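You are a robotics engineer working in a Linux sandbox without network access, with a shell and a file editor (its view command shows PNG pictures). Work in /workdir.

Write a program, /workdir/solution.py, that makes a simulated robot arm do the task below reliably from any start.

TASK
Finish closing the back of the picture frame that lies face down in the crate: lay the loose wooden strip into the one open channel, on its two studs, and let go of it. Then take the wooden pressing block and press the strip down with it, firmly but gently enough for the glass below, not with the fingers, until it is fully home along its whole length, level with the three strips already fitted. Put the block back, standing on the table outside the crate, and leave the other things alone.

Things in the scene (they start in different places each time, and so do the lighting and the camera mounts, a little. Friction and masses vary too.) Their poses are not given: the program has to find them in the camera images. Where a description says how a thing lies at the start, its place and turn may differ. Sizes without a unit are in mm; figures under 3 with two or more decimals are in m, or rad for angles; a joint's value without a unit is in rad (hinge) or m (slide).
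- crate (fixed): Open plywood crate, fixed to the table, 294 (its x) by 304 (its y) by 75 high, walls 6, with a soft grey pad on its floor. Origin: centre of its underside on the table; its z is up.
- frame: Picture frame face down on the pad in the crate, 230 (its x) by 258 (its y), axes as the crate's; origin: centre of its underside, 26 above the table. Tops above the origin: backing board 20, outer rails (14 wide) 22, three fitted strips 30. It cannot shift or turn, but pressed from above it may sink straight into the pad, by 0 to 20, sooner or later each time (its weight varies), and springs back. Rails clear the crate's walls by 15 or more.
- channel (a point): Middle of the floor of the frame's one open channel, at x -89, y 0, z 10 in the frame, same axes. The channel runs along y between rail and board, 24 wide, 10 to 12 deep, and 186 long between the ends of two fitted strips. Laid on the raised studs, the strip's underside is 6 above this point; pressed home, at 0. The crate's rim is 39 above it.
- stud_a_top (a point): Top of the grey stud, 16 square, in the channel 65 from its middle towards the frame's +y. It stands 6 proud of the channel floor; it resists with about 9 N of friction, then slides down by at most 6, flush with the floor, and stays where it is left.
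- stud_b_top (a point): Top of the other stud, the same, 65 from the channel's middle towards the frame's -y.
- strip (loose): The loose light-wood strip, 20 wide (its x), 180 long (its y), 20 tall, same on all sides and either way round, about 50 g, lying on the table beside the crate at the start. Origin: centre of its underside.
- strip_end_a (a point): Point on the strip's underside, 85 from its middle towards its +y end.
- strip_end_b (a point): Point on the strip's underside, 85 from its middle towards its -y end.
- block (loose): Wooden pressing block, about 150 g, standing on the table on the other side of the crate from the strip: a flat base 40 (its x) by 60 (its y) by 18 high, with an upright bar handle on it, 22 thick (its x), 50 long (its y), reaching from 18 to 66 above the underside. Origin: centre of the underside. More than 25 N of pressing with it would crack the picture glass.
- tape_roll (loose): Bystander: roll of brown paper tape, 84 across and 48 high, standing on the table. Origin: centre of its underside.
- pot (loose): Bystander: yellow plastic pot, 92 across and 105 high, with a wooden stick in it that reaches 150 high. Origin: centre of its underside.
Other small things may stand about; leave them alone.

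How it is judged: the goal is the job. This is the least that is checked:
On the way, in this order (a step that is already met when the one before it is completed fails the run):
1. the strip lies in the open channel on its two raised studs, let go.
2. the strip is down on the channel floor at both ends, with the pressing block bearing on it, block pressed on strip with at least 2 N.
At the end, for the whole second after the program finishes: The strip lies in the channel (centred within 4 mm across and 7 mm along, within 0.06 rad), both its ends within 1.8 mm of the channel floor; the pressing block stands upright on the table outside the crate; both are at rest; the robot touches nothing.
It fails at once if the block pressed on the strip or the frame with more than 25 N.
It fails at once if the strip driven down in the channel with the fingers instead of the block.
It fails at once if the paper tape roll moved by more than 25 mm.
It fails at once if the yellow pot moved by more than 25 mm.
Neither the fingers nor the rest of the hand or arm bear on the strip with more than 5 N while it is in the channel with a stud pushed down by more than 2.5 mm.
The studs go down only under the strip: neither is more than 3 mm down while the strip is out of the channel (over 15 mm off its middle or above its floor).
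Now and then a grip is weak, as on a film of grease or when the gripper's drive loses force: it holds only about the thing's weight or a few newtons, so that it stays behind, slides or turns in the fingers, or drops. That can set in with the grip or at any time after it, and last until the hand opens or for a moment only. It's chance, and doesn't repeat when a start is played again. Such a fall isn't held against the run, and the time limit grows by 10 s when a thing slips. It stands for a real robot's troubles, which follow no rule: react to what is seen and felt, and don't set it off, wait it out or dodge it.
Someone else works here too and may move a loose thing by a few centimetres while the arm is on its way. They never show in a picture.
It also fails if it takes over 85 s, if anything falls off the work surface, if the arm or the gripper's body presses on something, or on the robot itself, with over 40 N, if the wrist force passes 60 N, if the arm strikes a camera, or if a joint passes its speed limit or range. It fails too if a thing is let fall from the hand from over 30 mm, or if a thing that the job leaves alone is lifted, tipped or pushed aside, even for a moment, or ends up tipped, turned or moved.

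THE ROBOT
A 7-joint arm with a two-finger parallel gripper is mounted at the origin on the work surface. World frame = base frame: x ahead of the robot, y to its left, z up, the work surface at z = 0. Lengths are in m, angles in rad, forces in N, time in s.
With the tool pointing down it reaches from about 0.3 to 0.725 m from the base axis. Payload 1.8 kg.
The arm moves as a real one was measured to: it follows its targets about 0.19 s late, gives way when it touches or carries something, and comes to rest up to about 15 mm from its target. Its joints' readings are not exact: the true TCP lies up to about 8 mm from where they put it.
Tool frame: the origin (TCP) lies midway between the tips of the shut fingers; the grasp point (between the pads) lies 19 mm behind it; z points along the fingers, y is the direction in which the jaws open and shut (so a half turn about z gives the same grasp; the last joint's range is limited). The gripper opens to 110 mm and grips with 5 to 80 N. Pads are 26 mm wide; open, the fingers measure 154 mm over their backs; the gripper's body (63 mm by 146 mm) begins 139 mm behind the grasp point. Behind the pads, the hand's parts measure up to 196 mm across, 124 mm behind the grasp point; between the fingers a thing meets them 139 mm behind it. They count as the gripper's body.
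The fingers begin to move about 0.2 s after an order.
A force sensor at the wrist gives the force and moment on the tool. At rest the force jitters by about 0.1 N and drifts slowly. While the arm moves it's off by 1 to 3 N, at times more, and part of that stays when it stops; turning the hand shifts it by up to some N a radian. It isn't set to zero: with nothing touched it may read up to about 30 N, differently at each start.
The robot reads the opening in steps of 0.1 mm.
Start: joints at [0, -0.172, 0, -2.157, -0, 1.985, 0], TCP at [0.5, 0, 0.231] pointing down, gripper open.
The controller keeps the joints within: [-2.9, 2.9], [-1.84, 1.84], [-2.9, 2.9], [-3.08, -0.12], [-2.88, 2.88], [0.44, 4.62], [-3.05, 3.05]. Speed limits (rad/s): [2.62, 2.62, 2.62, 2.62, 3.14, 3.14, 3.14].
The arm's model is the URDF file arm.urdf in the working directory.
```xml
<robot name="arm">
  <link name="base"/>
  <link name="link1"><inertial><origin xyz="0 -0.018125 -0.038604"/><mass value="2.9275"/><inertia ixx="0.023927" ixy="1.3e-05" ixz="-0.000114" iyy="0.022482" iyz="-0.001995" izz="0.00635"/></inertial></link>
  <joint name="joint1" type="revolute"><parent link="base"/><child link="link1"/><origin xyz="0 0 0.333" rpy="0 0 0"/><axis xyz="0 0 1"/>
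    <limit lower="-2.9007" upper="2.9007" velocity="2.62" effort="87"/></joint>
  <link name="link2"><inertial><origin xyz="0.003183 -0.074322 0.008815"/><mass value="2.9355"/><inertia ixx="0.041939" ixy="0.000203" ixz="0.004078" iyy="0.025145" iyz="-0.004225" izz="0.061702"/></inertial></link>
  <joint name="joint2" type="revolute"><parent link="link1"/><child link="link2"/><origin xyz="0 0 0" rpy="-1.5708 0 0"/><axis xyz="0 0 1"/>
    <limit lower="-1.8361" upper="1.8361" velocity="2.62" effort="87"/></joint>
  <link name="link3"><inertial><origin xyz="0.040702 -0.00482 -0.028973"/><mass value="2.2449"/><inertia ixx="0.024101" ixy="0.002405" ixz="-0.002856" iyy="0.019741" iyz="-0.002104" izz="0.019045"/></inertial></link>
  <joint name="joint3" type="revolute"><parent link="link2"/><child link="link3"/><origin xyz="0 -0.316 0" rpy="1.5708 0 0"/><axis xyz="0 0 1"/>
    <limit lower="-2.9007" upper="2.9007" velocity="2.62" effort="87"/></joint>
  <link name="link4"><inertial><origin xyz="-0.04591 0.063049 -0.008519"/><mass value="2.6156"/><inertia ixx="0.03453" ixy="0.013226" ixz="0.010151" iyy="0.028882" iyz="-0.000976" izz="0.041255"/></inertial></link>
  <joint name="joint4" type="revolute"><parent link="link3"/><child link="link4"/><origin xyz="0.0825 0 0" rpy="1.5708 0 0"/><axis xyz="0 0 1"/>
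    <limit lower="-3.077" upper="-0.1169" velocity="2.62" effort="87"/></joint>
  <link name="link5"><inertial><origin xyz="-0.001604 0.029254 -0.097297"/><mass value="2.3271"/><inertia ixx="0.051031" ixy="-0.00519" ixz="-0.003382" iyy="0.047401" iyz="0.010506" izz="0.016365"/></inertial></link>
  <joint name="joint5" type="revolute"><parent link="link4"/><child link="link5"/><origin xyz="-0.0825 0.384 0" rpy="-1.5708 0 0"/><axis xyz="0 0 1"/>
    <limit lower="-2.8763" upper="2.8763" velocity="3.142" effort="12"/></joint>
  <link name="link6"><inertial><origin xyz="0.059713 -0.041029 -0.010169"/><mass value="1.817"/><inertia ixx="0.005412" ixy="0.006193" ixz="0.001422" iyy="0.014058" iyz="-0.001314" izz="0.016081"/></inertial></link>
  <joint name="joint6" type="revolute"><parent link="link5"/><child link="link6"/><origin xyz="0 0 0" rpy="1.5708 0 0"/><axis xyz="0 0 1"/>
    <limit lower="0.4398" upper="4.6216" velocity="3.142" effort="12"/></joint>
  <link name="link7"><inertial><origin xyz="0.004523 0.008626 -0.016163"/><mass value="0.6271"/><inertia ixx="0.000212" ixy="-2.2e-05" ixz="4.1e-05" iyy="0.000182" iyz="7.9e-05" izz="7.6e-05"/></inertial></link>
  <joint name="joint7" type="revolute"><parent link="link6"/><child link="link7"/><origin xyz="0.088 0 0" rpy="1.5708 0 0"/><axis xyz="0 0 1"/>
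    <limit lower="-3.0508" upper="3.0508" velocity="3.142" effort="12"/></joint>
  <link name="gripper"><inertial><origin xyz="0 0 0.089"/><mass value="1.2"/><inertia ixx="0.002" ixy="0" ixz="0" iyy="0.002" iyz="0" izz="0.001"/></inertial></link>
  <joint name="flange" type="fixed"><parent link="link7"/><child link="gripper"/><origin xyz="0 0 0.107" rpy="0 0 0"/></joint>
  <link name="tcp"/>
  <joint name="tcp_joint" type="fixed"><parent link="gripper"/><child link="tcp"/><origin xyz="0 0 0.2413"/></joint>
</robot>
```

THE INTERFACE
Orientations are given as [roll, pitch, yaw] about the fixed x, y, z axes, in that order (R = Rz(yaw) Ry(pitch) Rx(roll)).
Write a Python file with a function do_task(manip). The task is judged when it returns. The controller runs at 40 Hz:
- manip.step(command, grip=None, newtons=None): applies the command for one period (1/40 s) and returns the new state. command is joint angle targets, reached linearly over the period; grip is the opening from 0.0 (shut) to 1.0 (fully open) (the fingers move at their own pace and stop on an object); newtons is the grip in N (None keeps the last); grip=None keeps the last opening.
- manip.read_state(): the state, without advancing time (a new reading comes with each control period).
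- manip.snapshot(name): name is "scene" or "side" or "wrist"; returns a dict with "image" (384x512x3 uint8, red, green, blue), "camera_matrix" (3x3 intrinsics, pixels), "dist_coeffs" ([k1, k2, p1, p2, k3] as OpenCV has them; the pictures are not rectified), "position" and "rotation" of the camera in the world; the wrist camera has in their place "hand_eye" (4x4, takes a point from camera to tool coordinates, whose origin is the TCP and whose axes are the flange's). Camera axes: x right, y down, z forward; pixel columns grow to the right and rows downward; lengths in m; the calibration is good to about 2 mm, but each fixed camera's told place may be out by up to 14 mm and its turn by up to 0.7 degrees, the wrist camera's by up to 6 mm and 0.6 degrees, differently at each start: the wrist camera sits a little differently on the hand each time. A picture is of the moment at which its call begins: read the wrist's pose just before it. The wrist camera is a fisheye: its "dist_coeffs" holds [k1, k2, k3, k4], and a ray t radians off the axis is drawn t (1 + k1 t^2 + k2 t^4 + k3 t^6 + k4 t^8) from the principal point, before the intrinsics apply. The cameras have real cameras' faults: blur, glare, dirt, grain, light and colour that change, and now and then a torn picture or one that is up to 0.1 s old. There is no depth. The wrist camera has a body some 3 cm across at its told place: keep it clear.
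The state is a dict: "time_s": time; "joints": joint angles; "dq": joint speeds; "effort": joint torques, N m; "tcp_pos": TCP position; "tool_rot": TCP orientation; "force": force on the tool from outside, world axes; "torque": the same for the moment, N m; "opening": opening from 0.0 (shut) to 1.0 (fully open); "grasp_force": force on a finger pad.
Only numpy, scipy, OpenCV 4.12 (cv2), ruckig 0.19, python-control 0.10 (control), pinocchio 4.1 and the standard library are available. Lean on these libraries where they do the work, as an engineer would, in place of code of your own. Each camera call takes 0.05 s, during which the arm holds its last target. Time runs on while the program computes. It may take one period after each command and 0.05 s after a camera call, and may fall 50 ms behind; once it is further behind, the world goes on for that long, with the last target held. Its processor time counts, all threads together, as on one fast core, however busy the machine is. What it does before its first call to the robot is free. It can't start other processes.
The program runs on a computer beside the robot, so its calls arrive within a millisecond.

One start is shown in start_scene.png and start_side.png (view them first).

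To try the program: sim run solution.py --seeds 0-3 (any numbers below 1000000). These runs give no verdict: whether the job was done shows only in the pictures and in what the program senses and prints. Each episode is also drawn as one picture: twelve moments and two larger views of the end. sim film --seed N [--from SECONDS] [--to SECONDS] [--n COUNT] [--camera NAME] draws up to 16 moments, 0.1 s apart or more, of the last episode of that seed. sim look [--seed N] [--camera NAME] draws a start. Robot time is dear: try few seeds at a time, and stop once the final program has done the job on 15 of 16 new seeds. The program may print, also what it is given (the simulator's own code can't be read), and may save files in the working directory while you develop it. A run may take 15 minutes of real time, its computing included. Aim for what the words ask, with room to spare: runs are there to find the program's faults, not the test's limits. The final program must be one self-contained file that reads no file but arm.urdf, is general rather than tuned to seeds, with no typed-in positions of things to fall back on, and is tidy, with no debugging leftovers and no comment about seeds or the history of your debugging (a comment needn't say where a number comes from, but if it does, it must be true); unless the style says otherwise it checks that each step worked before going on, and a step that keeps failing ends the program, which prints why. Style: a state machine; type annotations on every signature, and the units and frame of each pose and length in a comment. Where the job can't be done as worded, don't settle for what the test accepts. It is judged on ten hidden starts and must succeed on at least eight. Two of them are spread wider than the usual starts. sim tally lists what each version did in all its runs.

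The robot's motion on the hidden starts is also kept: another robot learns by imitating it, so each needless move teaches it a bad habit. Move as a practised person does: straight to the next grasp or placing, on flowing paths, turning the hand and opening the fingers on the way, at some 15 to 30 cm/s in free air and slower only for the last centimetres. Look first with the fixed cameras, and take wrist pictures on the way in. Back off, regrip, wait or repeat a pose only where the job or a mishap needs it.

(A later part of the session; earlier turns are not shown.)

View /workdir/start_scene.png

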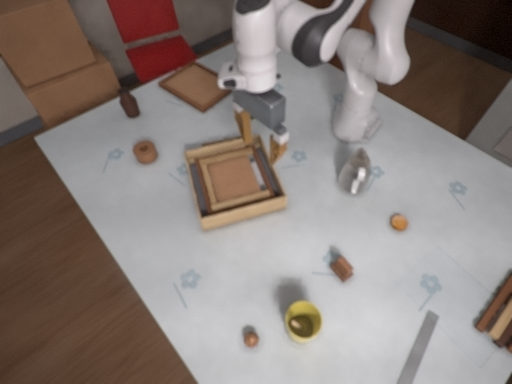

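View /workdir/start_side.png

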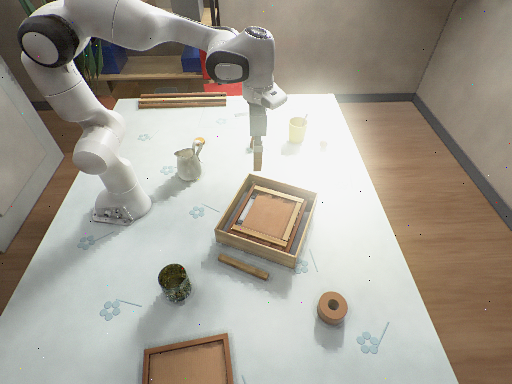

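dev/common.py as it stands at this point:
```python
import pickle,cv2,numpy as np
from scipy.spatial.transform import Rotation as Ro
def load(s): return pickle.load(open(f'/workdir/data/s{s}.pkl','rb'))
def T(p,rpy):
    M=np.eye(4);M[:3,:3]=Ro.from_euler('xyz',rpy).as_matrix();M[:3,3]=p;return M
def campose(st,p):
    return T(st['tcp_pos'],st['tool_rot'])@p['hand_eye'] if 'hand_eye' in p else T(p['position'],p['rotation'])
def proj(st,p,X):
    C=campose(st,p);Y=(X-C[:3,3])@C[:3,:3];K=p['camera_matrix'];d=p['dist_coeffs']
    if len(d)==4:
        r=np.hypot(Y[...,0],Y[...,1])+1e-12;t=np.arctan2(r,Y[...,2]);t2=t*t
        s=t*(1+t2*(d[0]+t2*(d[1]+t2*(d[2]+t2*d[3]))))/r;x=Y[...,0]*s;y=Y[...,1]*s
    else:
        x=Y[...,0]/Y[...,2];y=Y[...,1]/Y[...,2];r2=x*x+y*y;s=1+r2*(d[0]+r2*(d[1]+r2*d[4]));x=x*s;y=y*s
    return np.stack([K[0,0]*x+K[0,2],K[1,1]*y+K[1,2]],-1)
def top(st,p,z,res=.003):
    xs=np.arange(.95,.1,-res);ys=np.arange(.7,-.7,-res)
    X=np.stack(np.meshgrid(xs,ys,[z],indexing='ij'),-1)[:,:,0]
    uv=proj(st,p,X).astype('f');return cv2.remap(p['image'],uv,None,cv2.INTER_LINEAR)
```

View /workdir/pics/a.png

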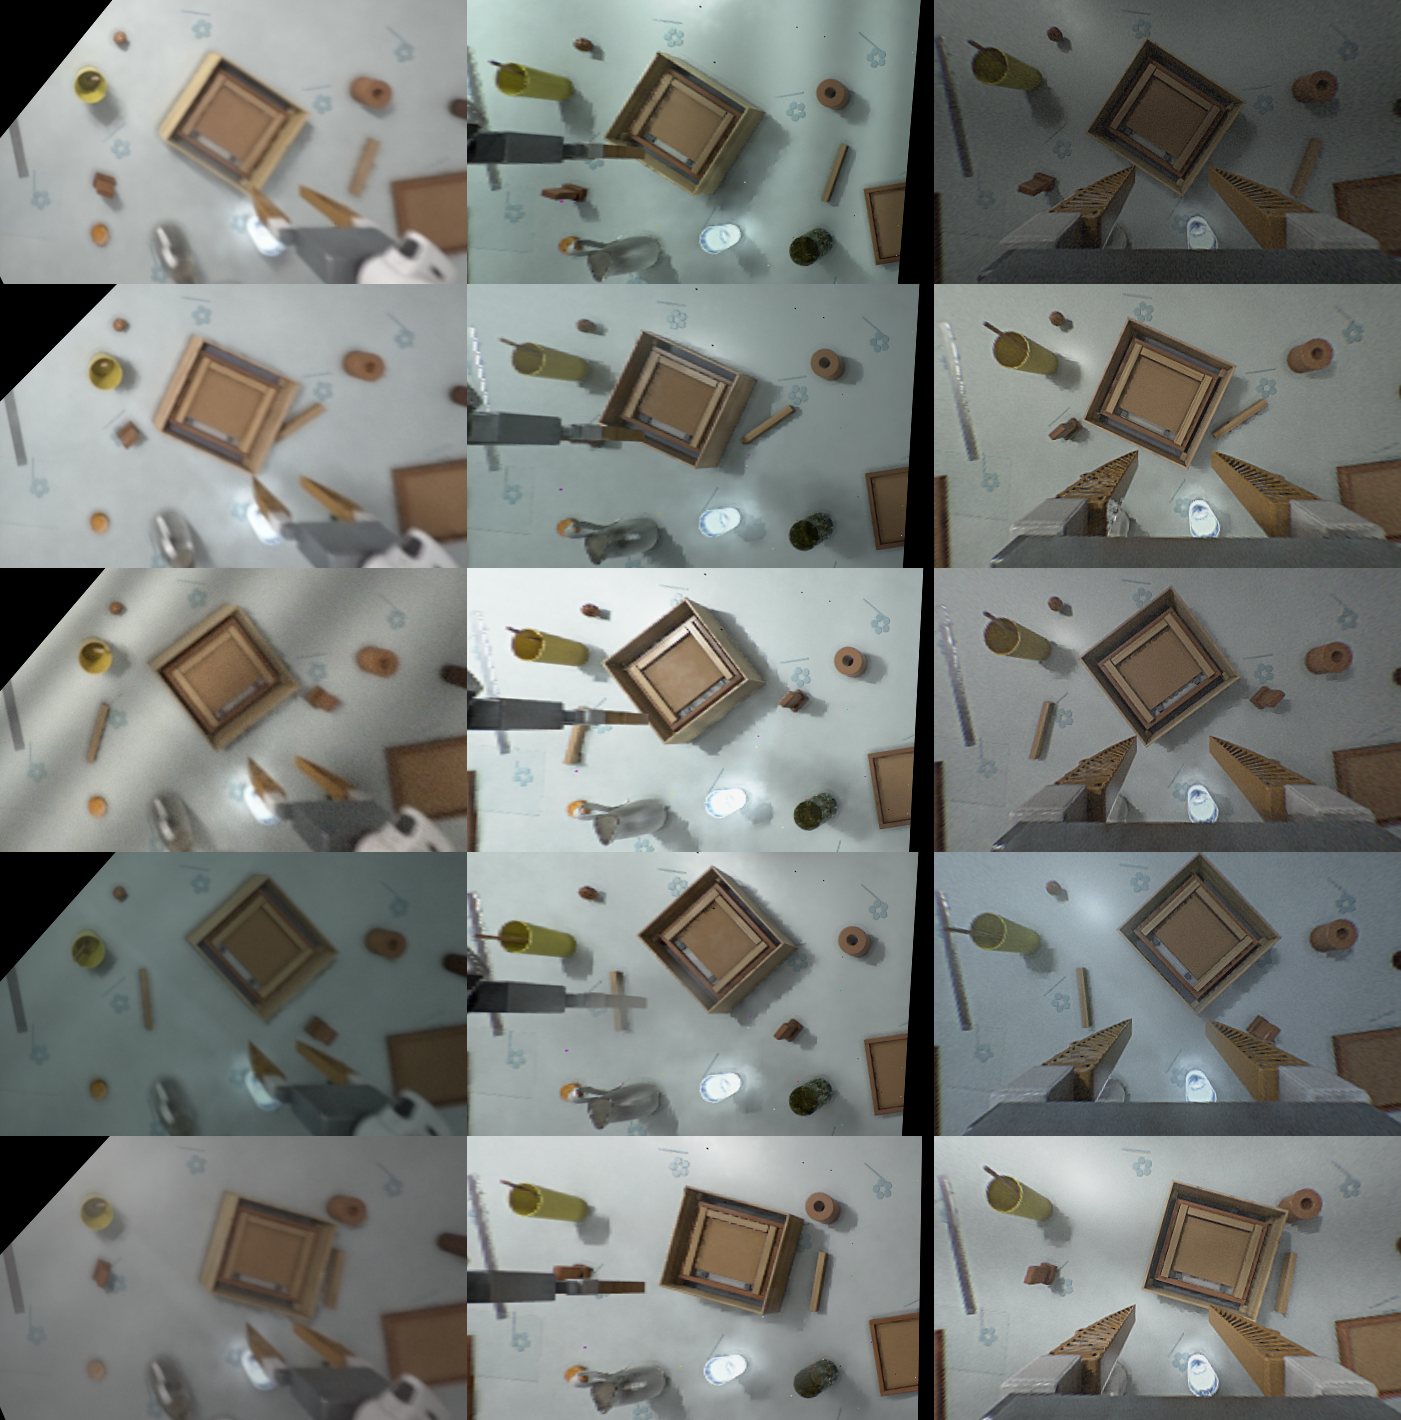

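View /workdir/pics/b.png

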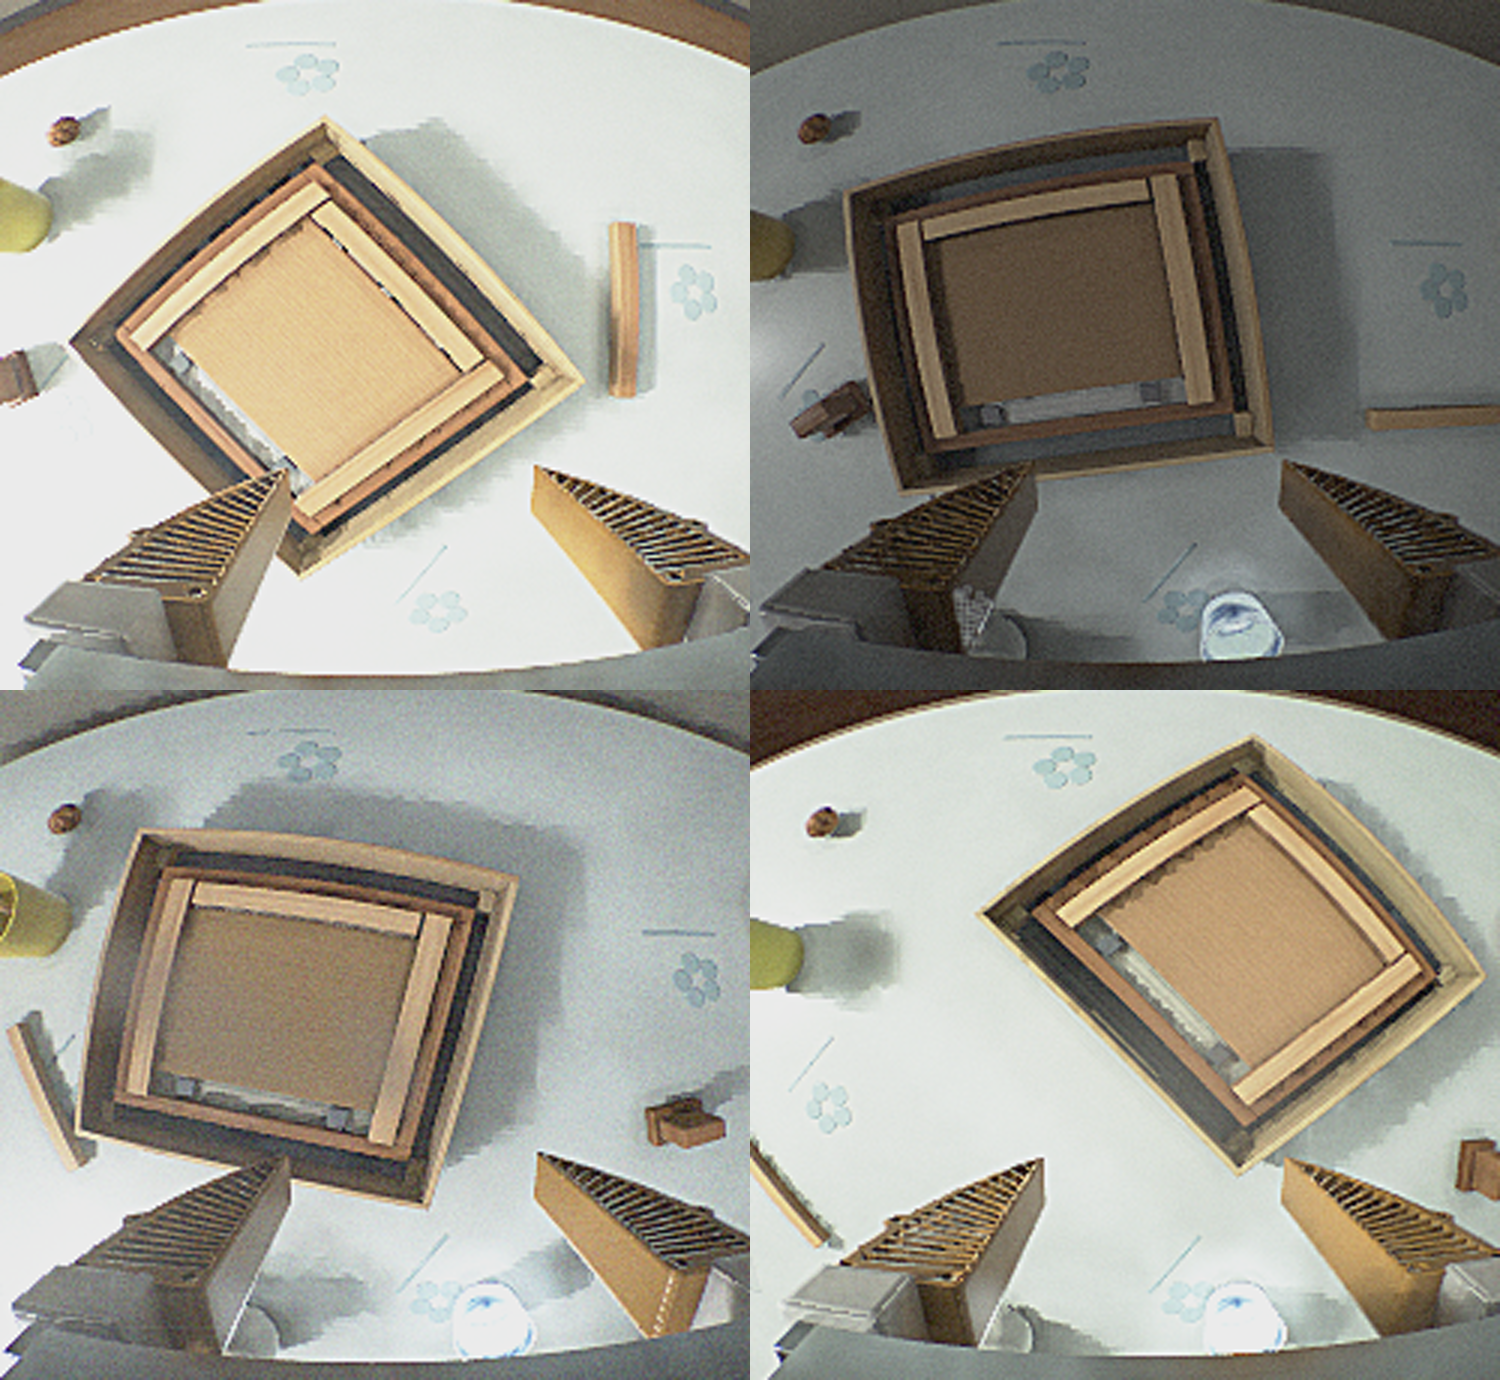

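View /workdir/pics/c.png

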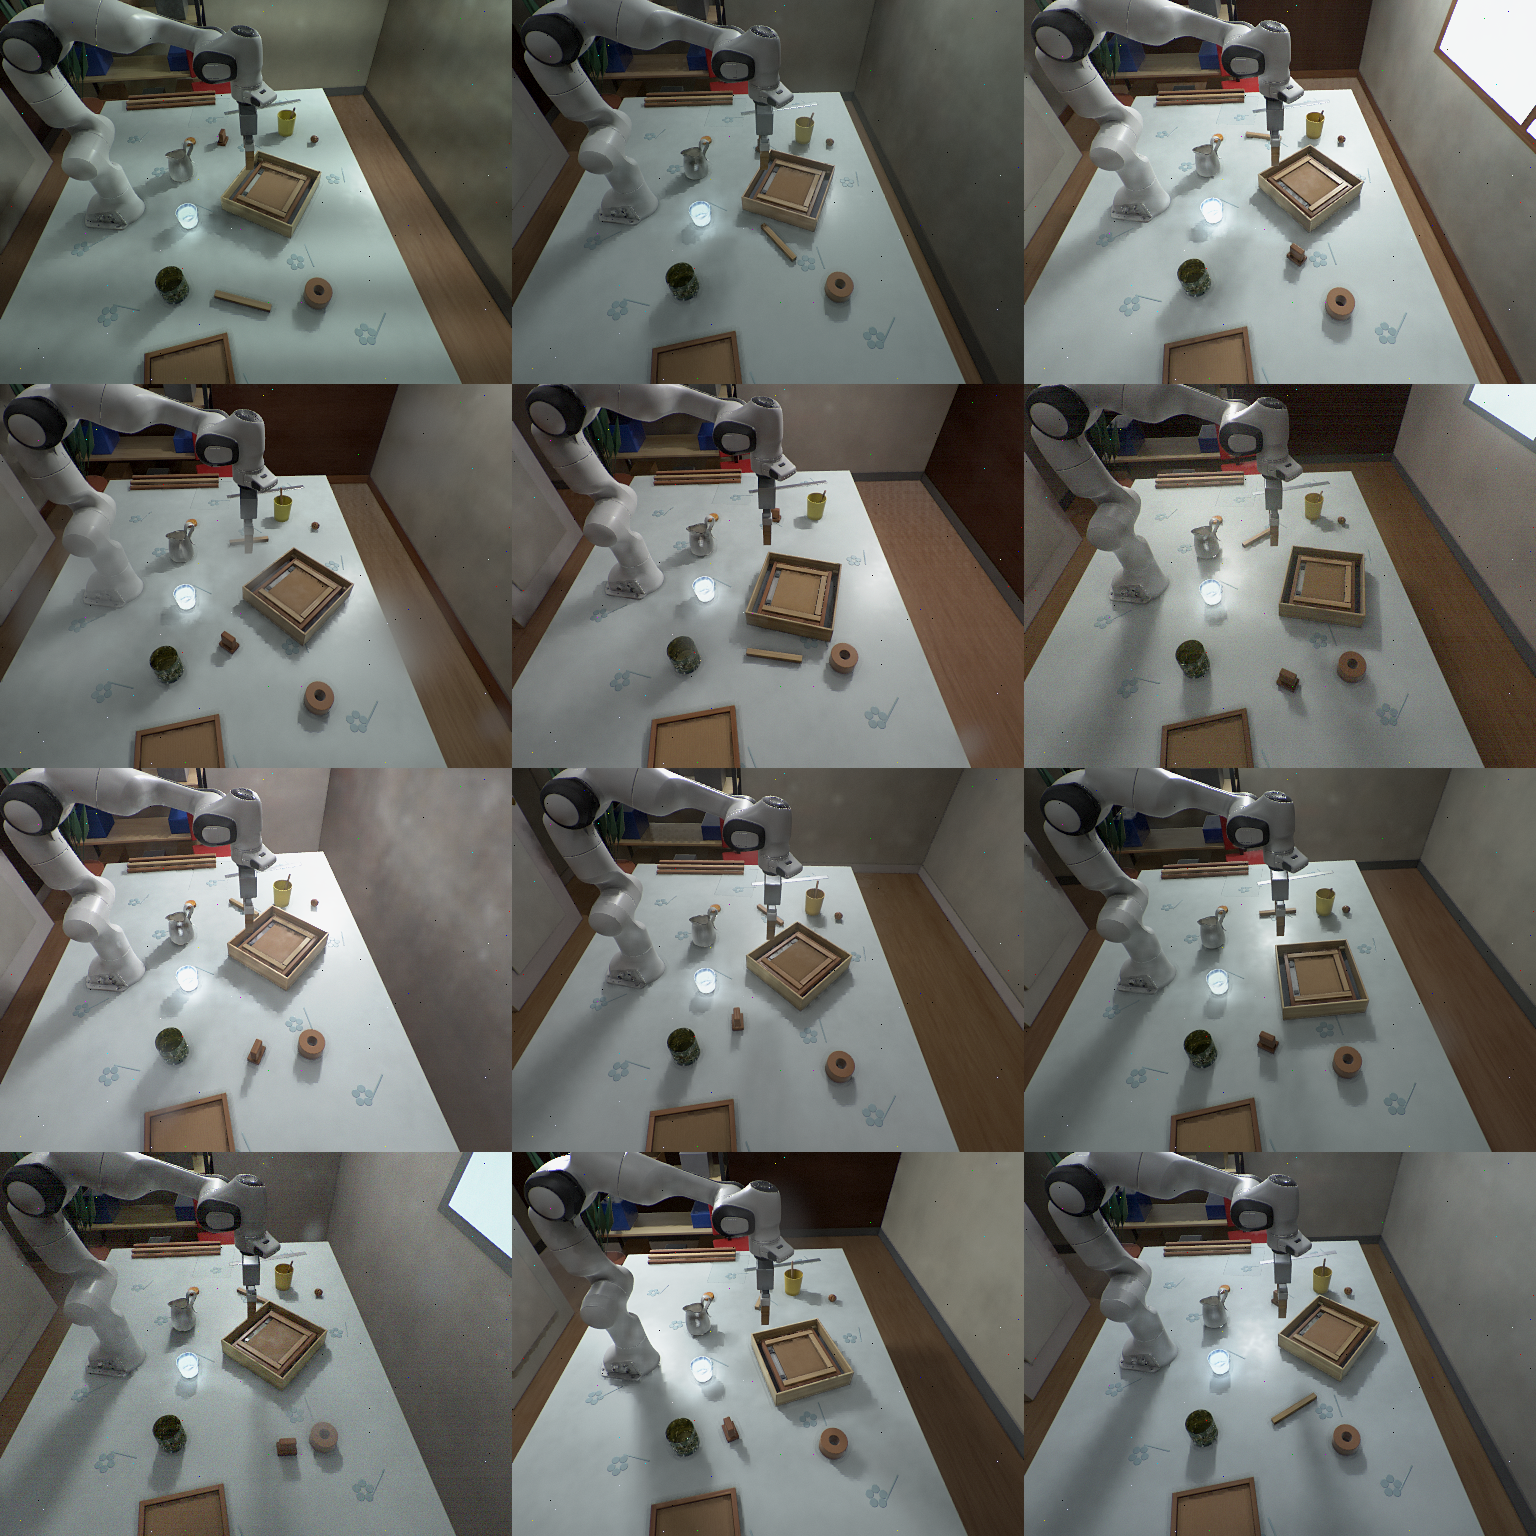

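```bash
cd /workdir; cat > dev/ident.py <<'E'
import pickle, numpy as np, pinocchio as pin
from scipy.spatial.transform import Rotation as Ro
m=pin.buildModelFromUrdf('arm.urdf');d=m.createData();f=m.getFrameId('tcp')
def ik(q,x):
    R=Ro.from_euler('xyz',[np.pi,0,x[3]]).as_matrix()
    for i in range(3):
        J=pin.computeFrameJacobian(m,d,q,f,pin.LOCAL_WORLD_ALIGNED);pin.framesForwardKinematics(m,d,q);M=d.oMf[f]
        e=np.r_[x[:3]-M.translation,pin.log3(R@M.rotation.T)]
        q=q+np.linalg.solve(np.vstack([J,[0,0,1,0,0,0,0]]),np.r_[e,-q[2]])
    return q
def do_task(manip):
    log=[];shots=[]
    s=manip.read_state();q=s['joints'].copy();x=np.r_[s['tcp_pos'],0]
    def go(g,T,hold,grip=None,lin=False):
        nonlocal q,x
        g=np.array(g);n=int(T*40)
        for i in range(n+int(hold*40)):
            u=min(1,(i+1)/n)
            if not lin:u=u**3*(10-15*u+6*u*u)
            p=x+(g-x)*u;q=ik(q,p);s=manip.step(q,grip);log.append((p,q,s))
        x=g;shots.append(('wrist',manip.read_state(),manip.snapshot('wrist')))
    go([.45,-.28,.14,.7],1.6,1,.5)
    go([.45,-.28,.10,.7],2,.7,.182,True)
    go([.455,-.28,.10,.7],.5,.7)
    go([.455,-.275,.10,.7],.5,.7)
    go([.5,.05,.13,-1.45],2,1)
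    go([.5,.05,.09,-1.45],2,.7,lin=True)
    go([.53,.05,.09,-1.45],2,.5,lin=True)
    go([.50,.05,.09,-1.45],2,.5,.5,lin=True)
    go([.50,.02,.09,-1.45],2,.5,0,lin=True)
    pickle.dump((log,shots),open('/workdir/data/ident.pkl','wb'))
E
sim run dev/ident.py --seeds 3; cd dev; python3 - <<'E'
from common import *
import matplotlib.pyplot as plt
log,shots=pickle.load(open('../data/ident.pkl','rb'))
t=np.array([s['time_s'] for p,q,s in log]);P=np.array([p for p,q,s in log]);Q=np.array([q for p,q,s in log])
g=lambda k:np.array([s[k] for p,q,s in log])
f,a=plt.subplots(6,figsize=(16,15))
a[0].plot(t,(g('tcp_pos')-P[:,:3])*1e3);a[0].set_ylim(-20,20)
a[1].plot(t,(g('joints')-Q)*1e3);a[1].set_ylim(-40,40);a[1].legend(range(1,8))
a[2].plot(t,g('dq'));a[2].set_ylim(-.1,.1)
a[3].plot(t,g('force')-g('force')[0]);a[4].plot(t,g('torque')-g('torque')[0]);a[5].plot(t,g('opening'))
for x in a:x.grid()
plt.tight_layout();plt.savefig('../pics/a.png')
ims=[cv2.resize(cv2.convertScaleAbs(shots[s][2]['image'][70:300,130:380],alpha=2),None,fx=3,fy=3,interpolation=cv2.INTER_CUBIC) for s in (0,5,7,8)]
cv2.imwrite('../pics/b.png',np.vstack([np.hstack(ims[:2]),np.hstack(ims[2:])])[...,::-1])
E
```

View /workdir/pics/a.png

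View /workdir/pics/b.png

```text
seed 3: ran (22.65 s)
  peaks (forces smoothed over 0.04 s; joint_speed as a share of its limit): {'wrist_N': 1.49, 'joint_speed': 0.68}; upsets: ['strip was moved 25 mm at 4.5 s']
seed 3 drawn, picture: /workdir/pics/film_25_3.png
1 run
```

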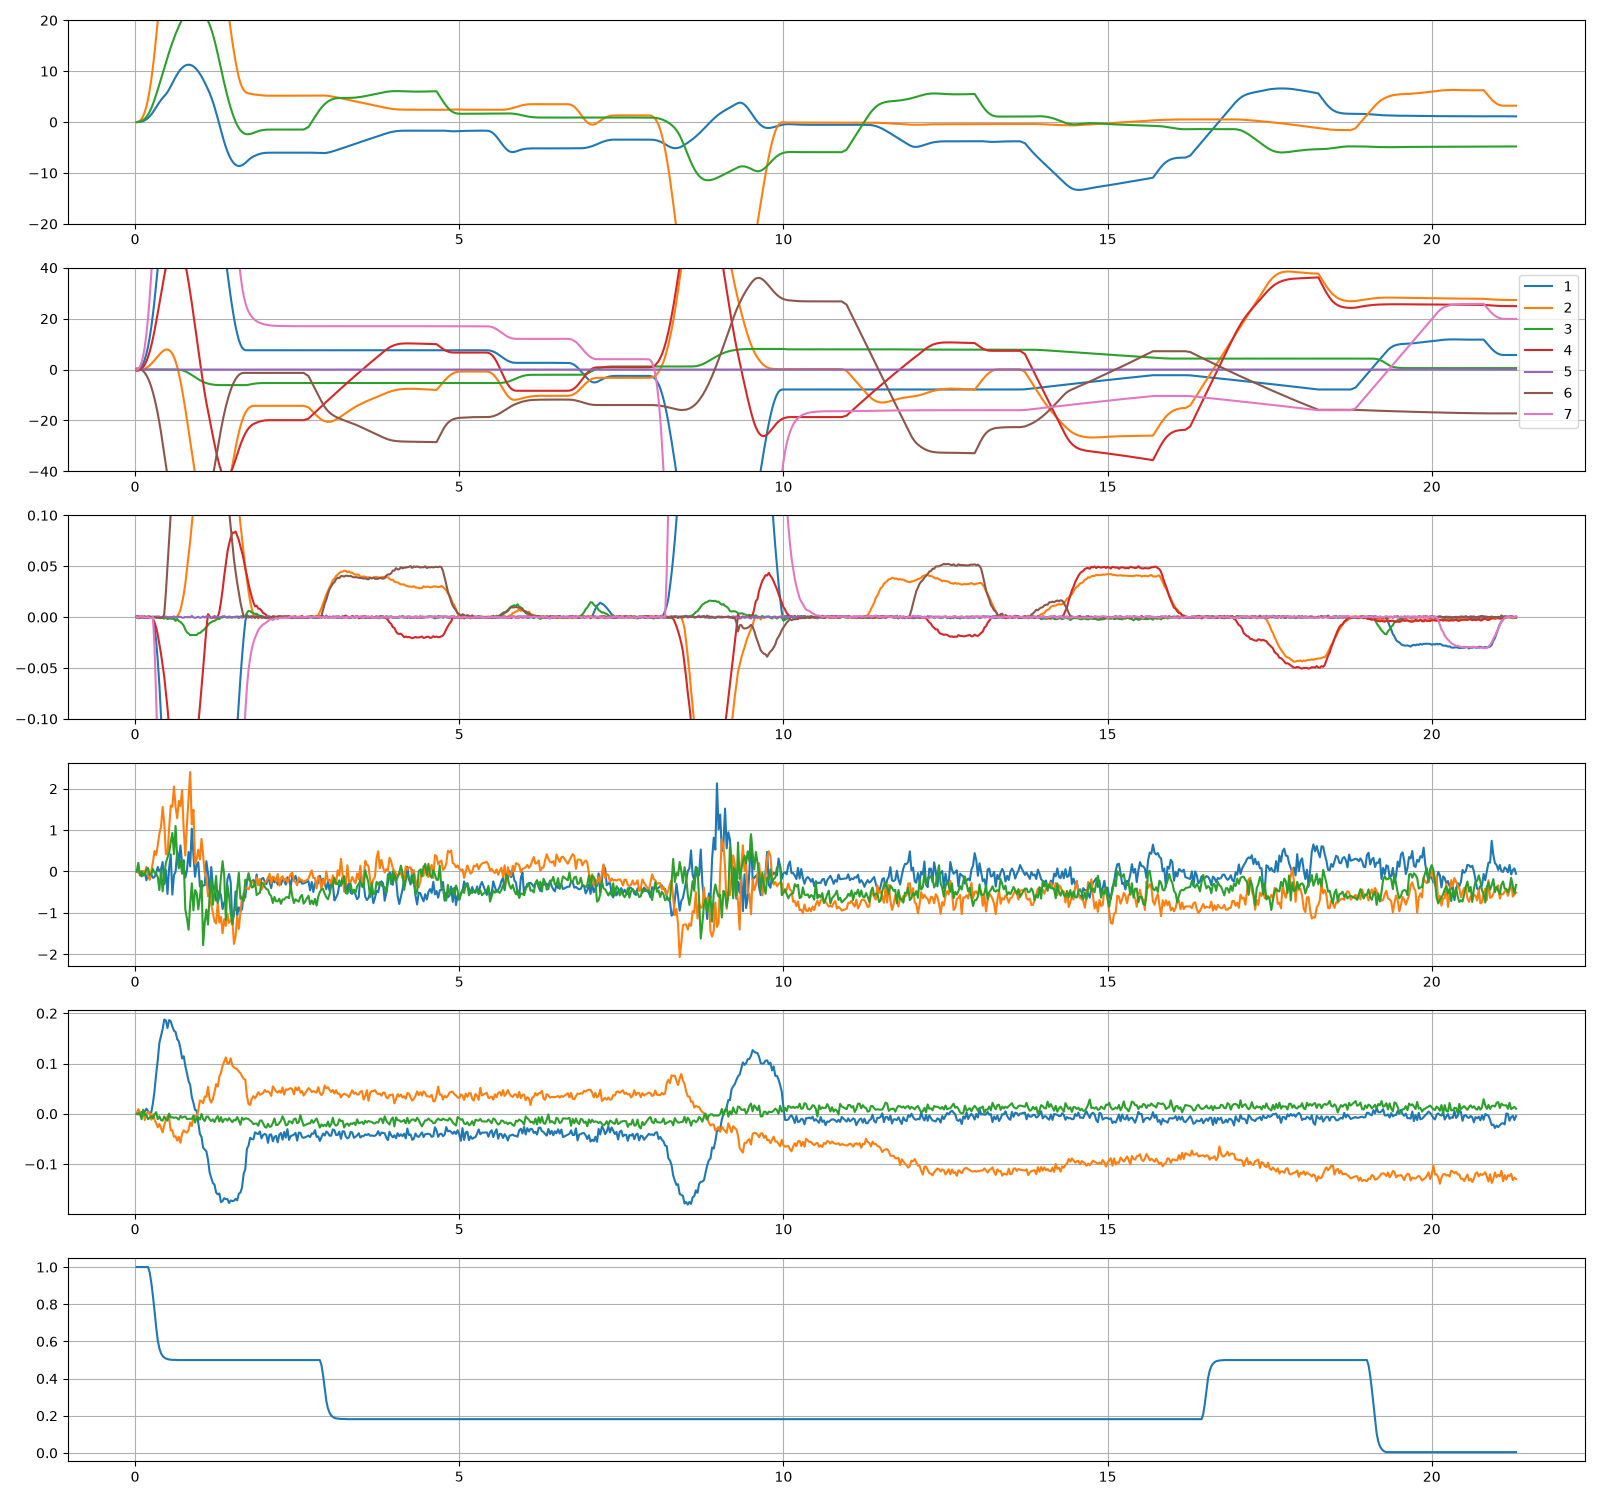

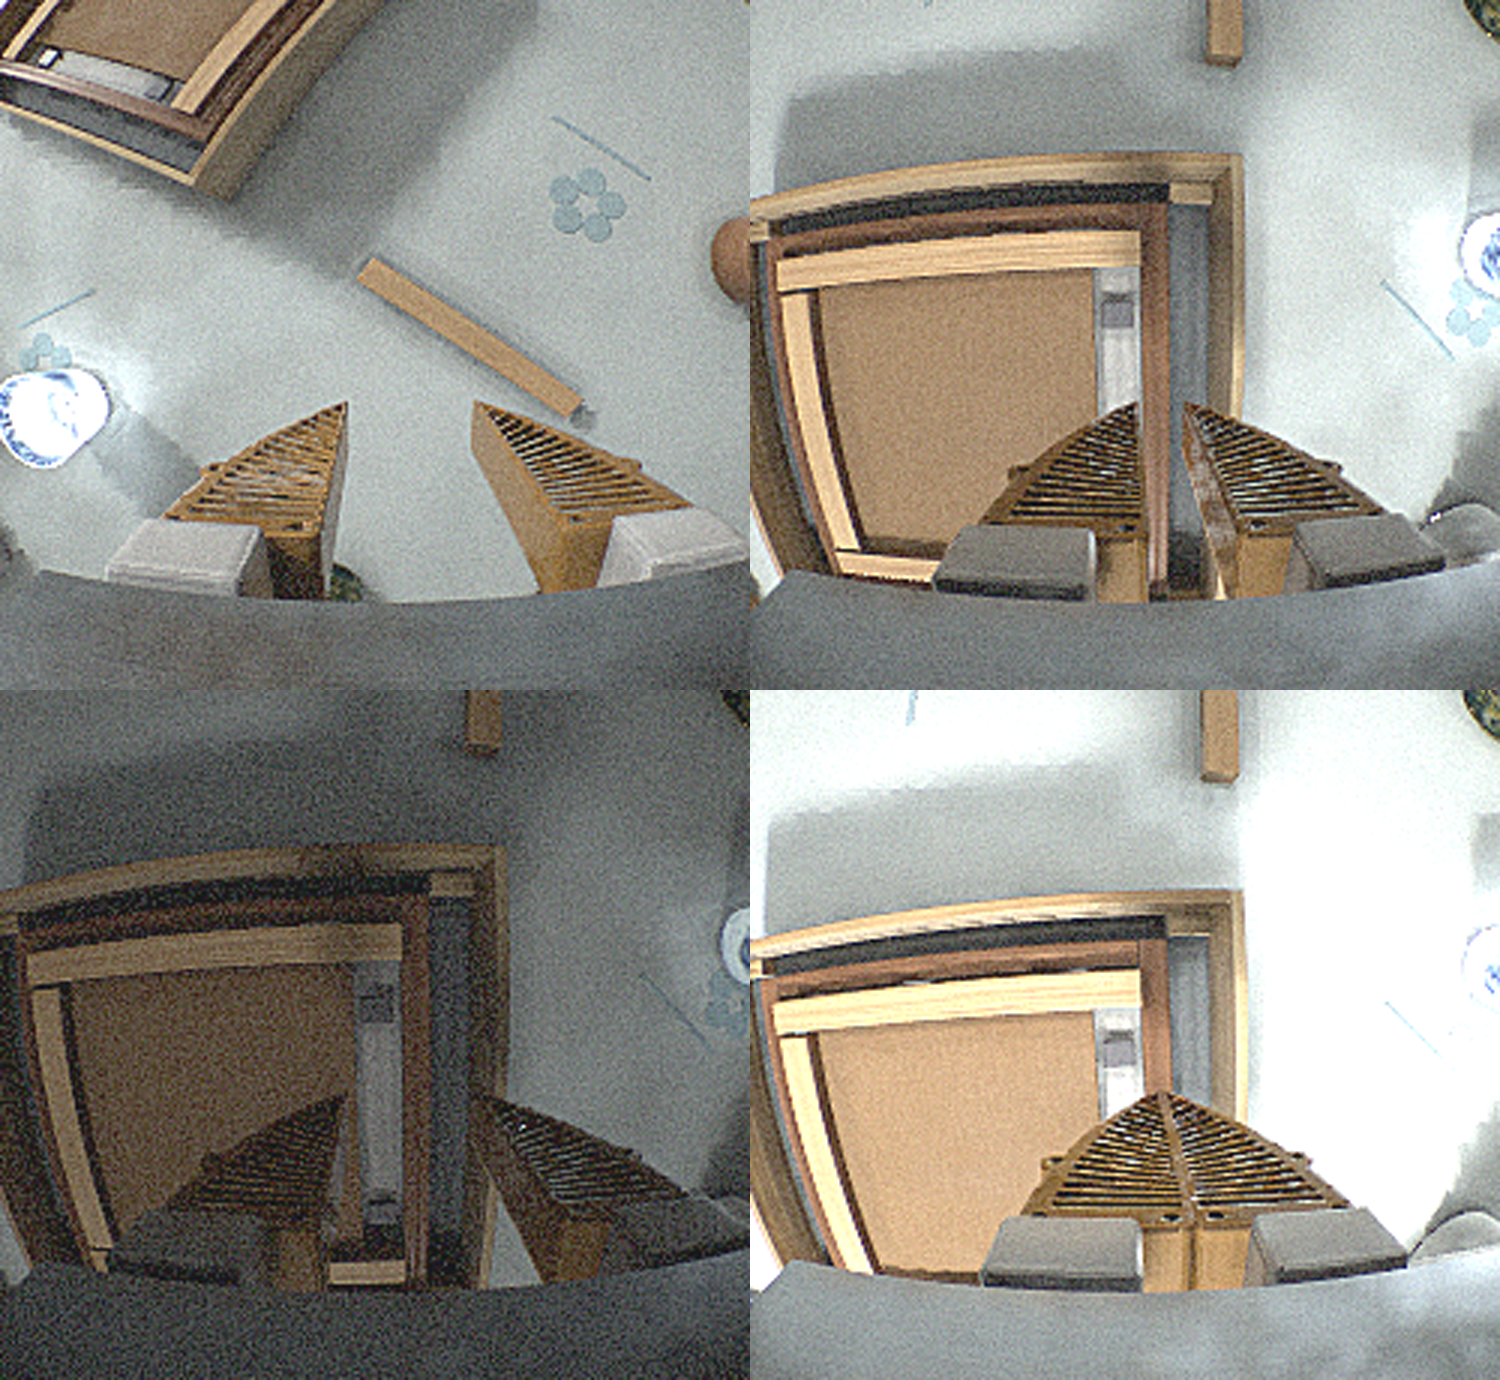

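```bash
cd /workdir/dev; cat > idfit.py <<'E'
from common import *
import pinocchio as pin, matplotlib.pyplot as plt
np.set_printoptions(precision=3,suppress=True,linewidth=150)
m=pin.buildModelFromUrdf('../arm.urdf');d=m.createData();f=m.getFrameId('tcp')
log,shots=pickle.load(open('../data/ident.pkl','rb'))
t=np.array([s['time_s'] for p,q,s in log]);Q=np.array([q for p,q,s in log])
g=lambda k:np.array([s[k] for p,q,s in log])
q=g('joints');dq=g('dq');tau=g('effort')-np.array([pin.rnea(m,d,a,b,0*a).copy() for a,b in zip(q,dq)])
J=np.array([pin.computeFrameJacobian(m,d,a,f,pin.LOCAL_WORLD_ALIGNED).copy() for a in q])
for fr in ('tcp','gripper'):
  J=np.array([pin.computeFrameJacobian(m,d,a,m.getFrameId(fr),pin.LOCAL_WORLD_ALIGNED).copy() for a in q])
  for dl in (0,.01,.02,.03,.04,.06):
    e=np.stack([np.interp(t-dl,t,Q[:,j]) for j in range(7)],1)-q
    cols=[]
    for v in (e,-dq):
        cols+=[v*np.eye(7)[j] for j in range(7)]
        for sl in (slice(0,3),slice(3,6)): cols.append(np.einsum('nki,nkj,nj->ni',J[:,sl],J[:,sl],v))
    cols+=[0*e+np.eye(7)[j] for j in range(7)]
    A=np.stack([c.ravel() for c in cols],1);x=np.linalg.lstsq(A,tau.ravel())[0]
    print(fr,dl,(A@x-tau.ravel()).std(),x)
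f,a=plt.subplots(7,2,figsize=(16,15))
for j in range(7): a[j,0].plot(t,tau[:,j]);a[j,0].grid();a[j,1].plot(dq[:,j],tau[:,j],'.');a[j,1].set_xlim(-.1,.1)
plt.tight_layout();plt.savefig('../pics/a.png')
print(np.diff(q[85:100],axis=0).std(0)*1e3,dq[85:100].std(0)*1e3)
E
python3 idfit.py
```

View /workdir/pics/a.png

```text
tcp 0 0.21883396296557572 [ 24.9    51.605  75.791  25.21  668.267  24.875   5.06  187.594   0.219   4.964  11.061  -7.521   6.455   6.776   5.021   0.941  27.686   0.102
  -0.089  -0.062  -0.059  -0.013   0.06   -0.012   0.   ]
tcp 0.01 0.21452561626135186 [ 26.549  52.184  76.499  25.202 666.009  25.106   5.373 198.503   0.271   5.034  10.887  -7.433   6.671   6.504   4.851   0.962  27.792   0.117
  -0.086  -0.044  -0.054  -0.038   0.062  -0.025  -0.001]
tcp 0.02 0.2113069200934713 [ 28.327  52.707  77.228  25.128 656.392  25.297   5.643 209.925   0.355   5.094  10.69   -7.419   6.881   6.095   4.663   0.968  27.782   0.138
  -0.083  -0.026  -0.048  -0.066   0.063  -0.037  -0.002]
tcp 0.03 0.20951660994048507 [ 30.057  53.166  77.897  25.027 639.629  25.43    5.843 220.939   0.479   5.108  10.456  -7.506   7.053   5.602   4.448   0.955  27.488   0.167
  -0.08   -0.008  -0.043  -0.092   0.064  -0.05   -0.002]
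tcp 0.04 0.2092806427411273 [ 31.68   53.564  78.469  24.913 615.39   25.5     5.957 231.254   0.65    5.068  10.185  -7.675   7.184   5.017   4.207   0.92   26.878   0.203
  -0.077   0.009  -0.037  -0.117   0.065  -0.062  -0.003]
tcp 0.06 0.21384416196427328 [ 34.529  54.173  79.206  24.686 537.82   25.44    5.84  249.269   1.174   4.835   9.552  -8.103   7.333   3.369   3.654   0.78   24.731   0.302
  -0.07    0.04   -0.028  -0.163   0.066  -0.084  -0.004]
gripper 0 0.18048434177347833 [  13.954   37.37    72.918   26.56  -132.886   27.287    3.58   249.874    1.879    3.063    9.604    5.075    6.076   -6.974    4.39     0.7
   36.704    0.383   -0.048   -0.149   -0.023    0.179    0.018    0.085   -0.003]
gripper 0.01 0.17167972969847223 [  14.814   36.994   73.8     26.308 -114.011   27.868    3.913  267.21     1.883    3.096    9.429    5.409    6.136   -7.038    4.266    0.735
   37.381    0.377   -0.043   -0.136   -0.016    0.163    0.019    0.078   -0.003]
gripper 0.02 0.16327149143515302 [ 15.776  36.465  74.794  25.92  -93.896  28.458   4.22  286.271   1.899   3.127   9.236   5.642   6.176  -7.107   4.13    0.757  38.025   0.374
  -0.037  -0.121  -0.008   0.145   0.02    0.071  -0.004]
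gripper 0.03 0.1560484747396522 [ 16.75   35.847  75.808  25.449 -74.561  29.016   4.474 305.688   1.941   3.139   9.024   5.715   6.18   -7.18    3.97    0.762  38.358   0.377
  -0.032  -0.107  -0.      0.127   0.021   0.064  -0.005]
gripper 0.04 0.15043631539160626 [ 17.705  35.166  76.808  24.915 -56.927  29.528   4.657 325.067   2.018   3.124   8.795   5.63    6.148  -7.276   3.785   0.748  38.308   0.387
  -0.026  -0.093   0.008   0.109   0.022   0.057  -0.005]
gripper 0.06 0.1455960653660854 [ 19.545  33.643  78.661  23.684 -28.243  30.391   4.721 363.275   2.322   3.02    8.315   5.104   6.002  -7.646   3.341   0.654  37.026   0.431
  -0.014  -0.064   0.025   0.073   0.023   0.043  -0.006]
[0.009 0.006 0.006 0.006 0.007 0.005 0.014] [0.416 0.349 0.454 0.471 0.474 0.396 0.716]
```

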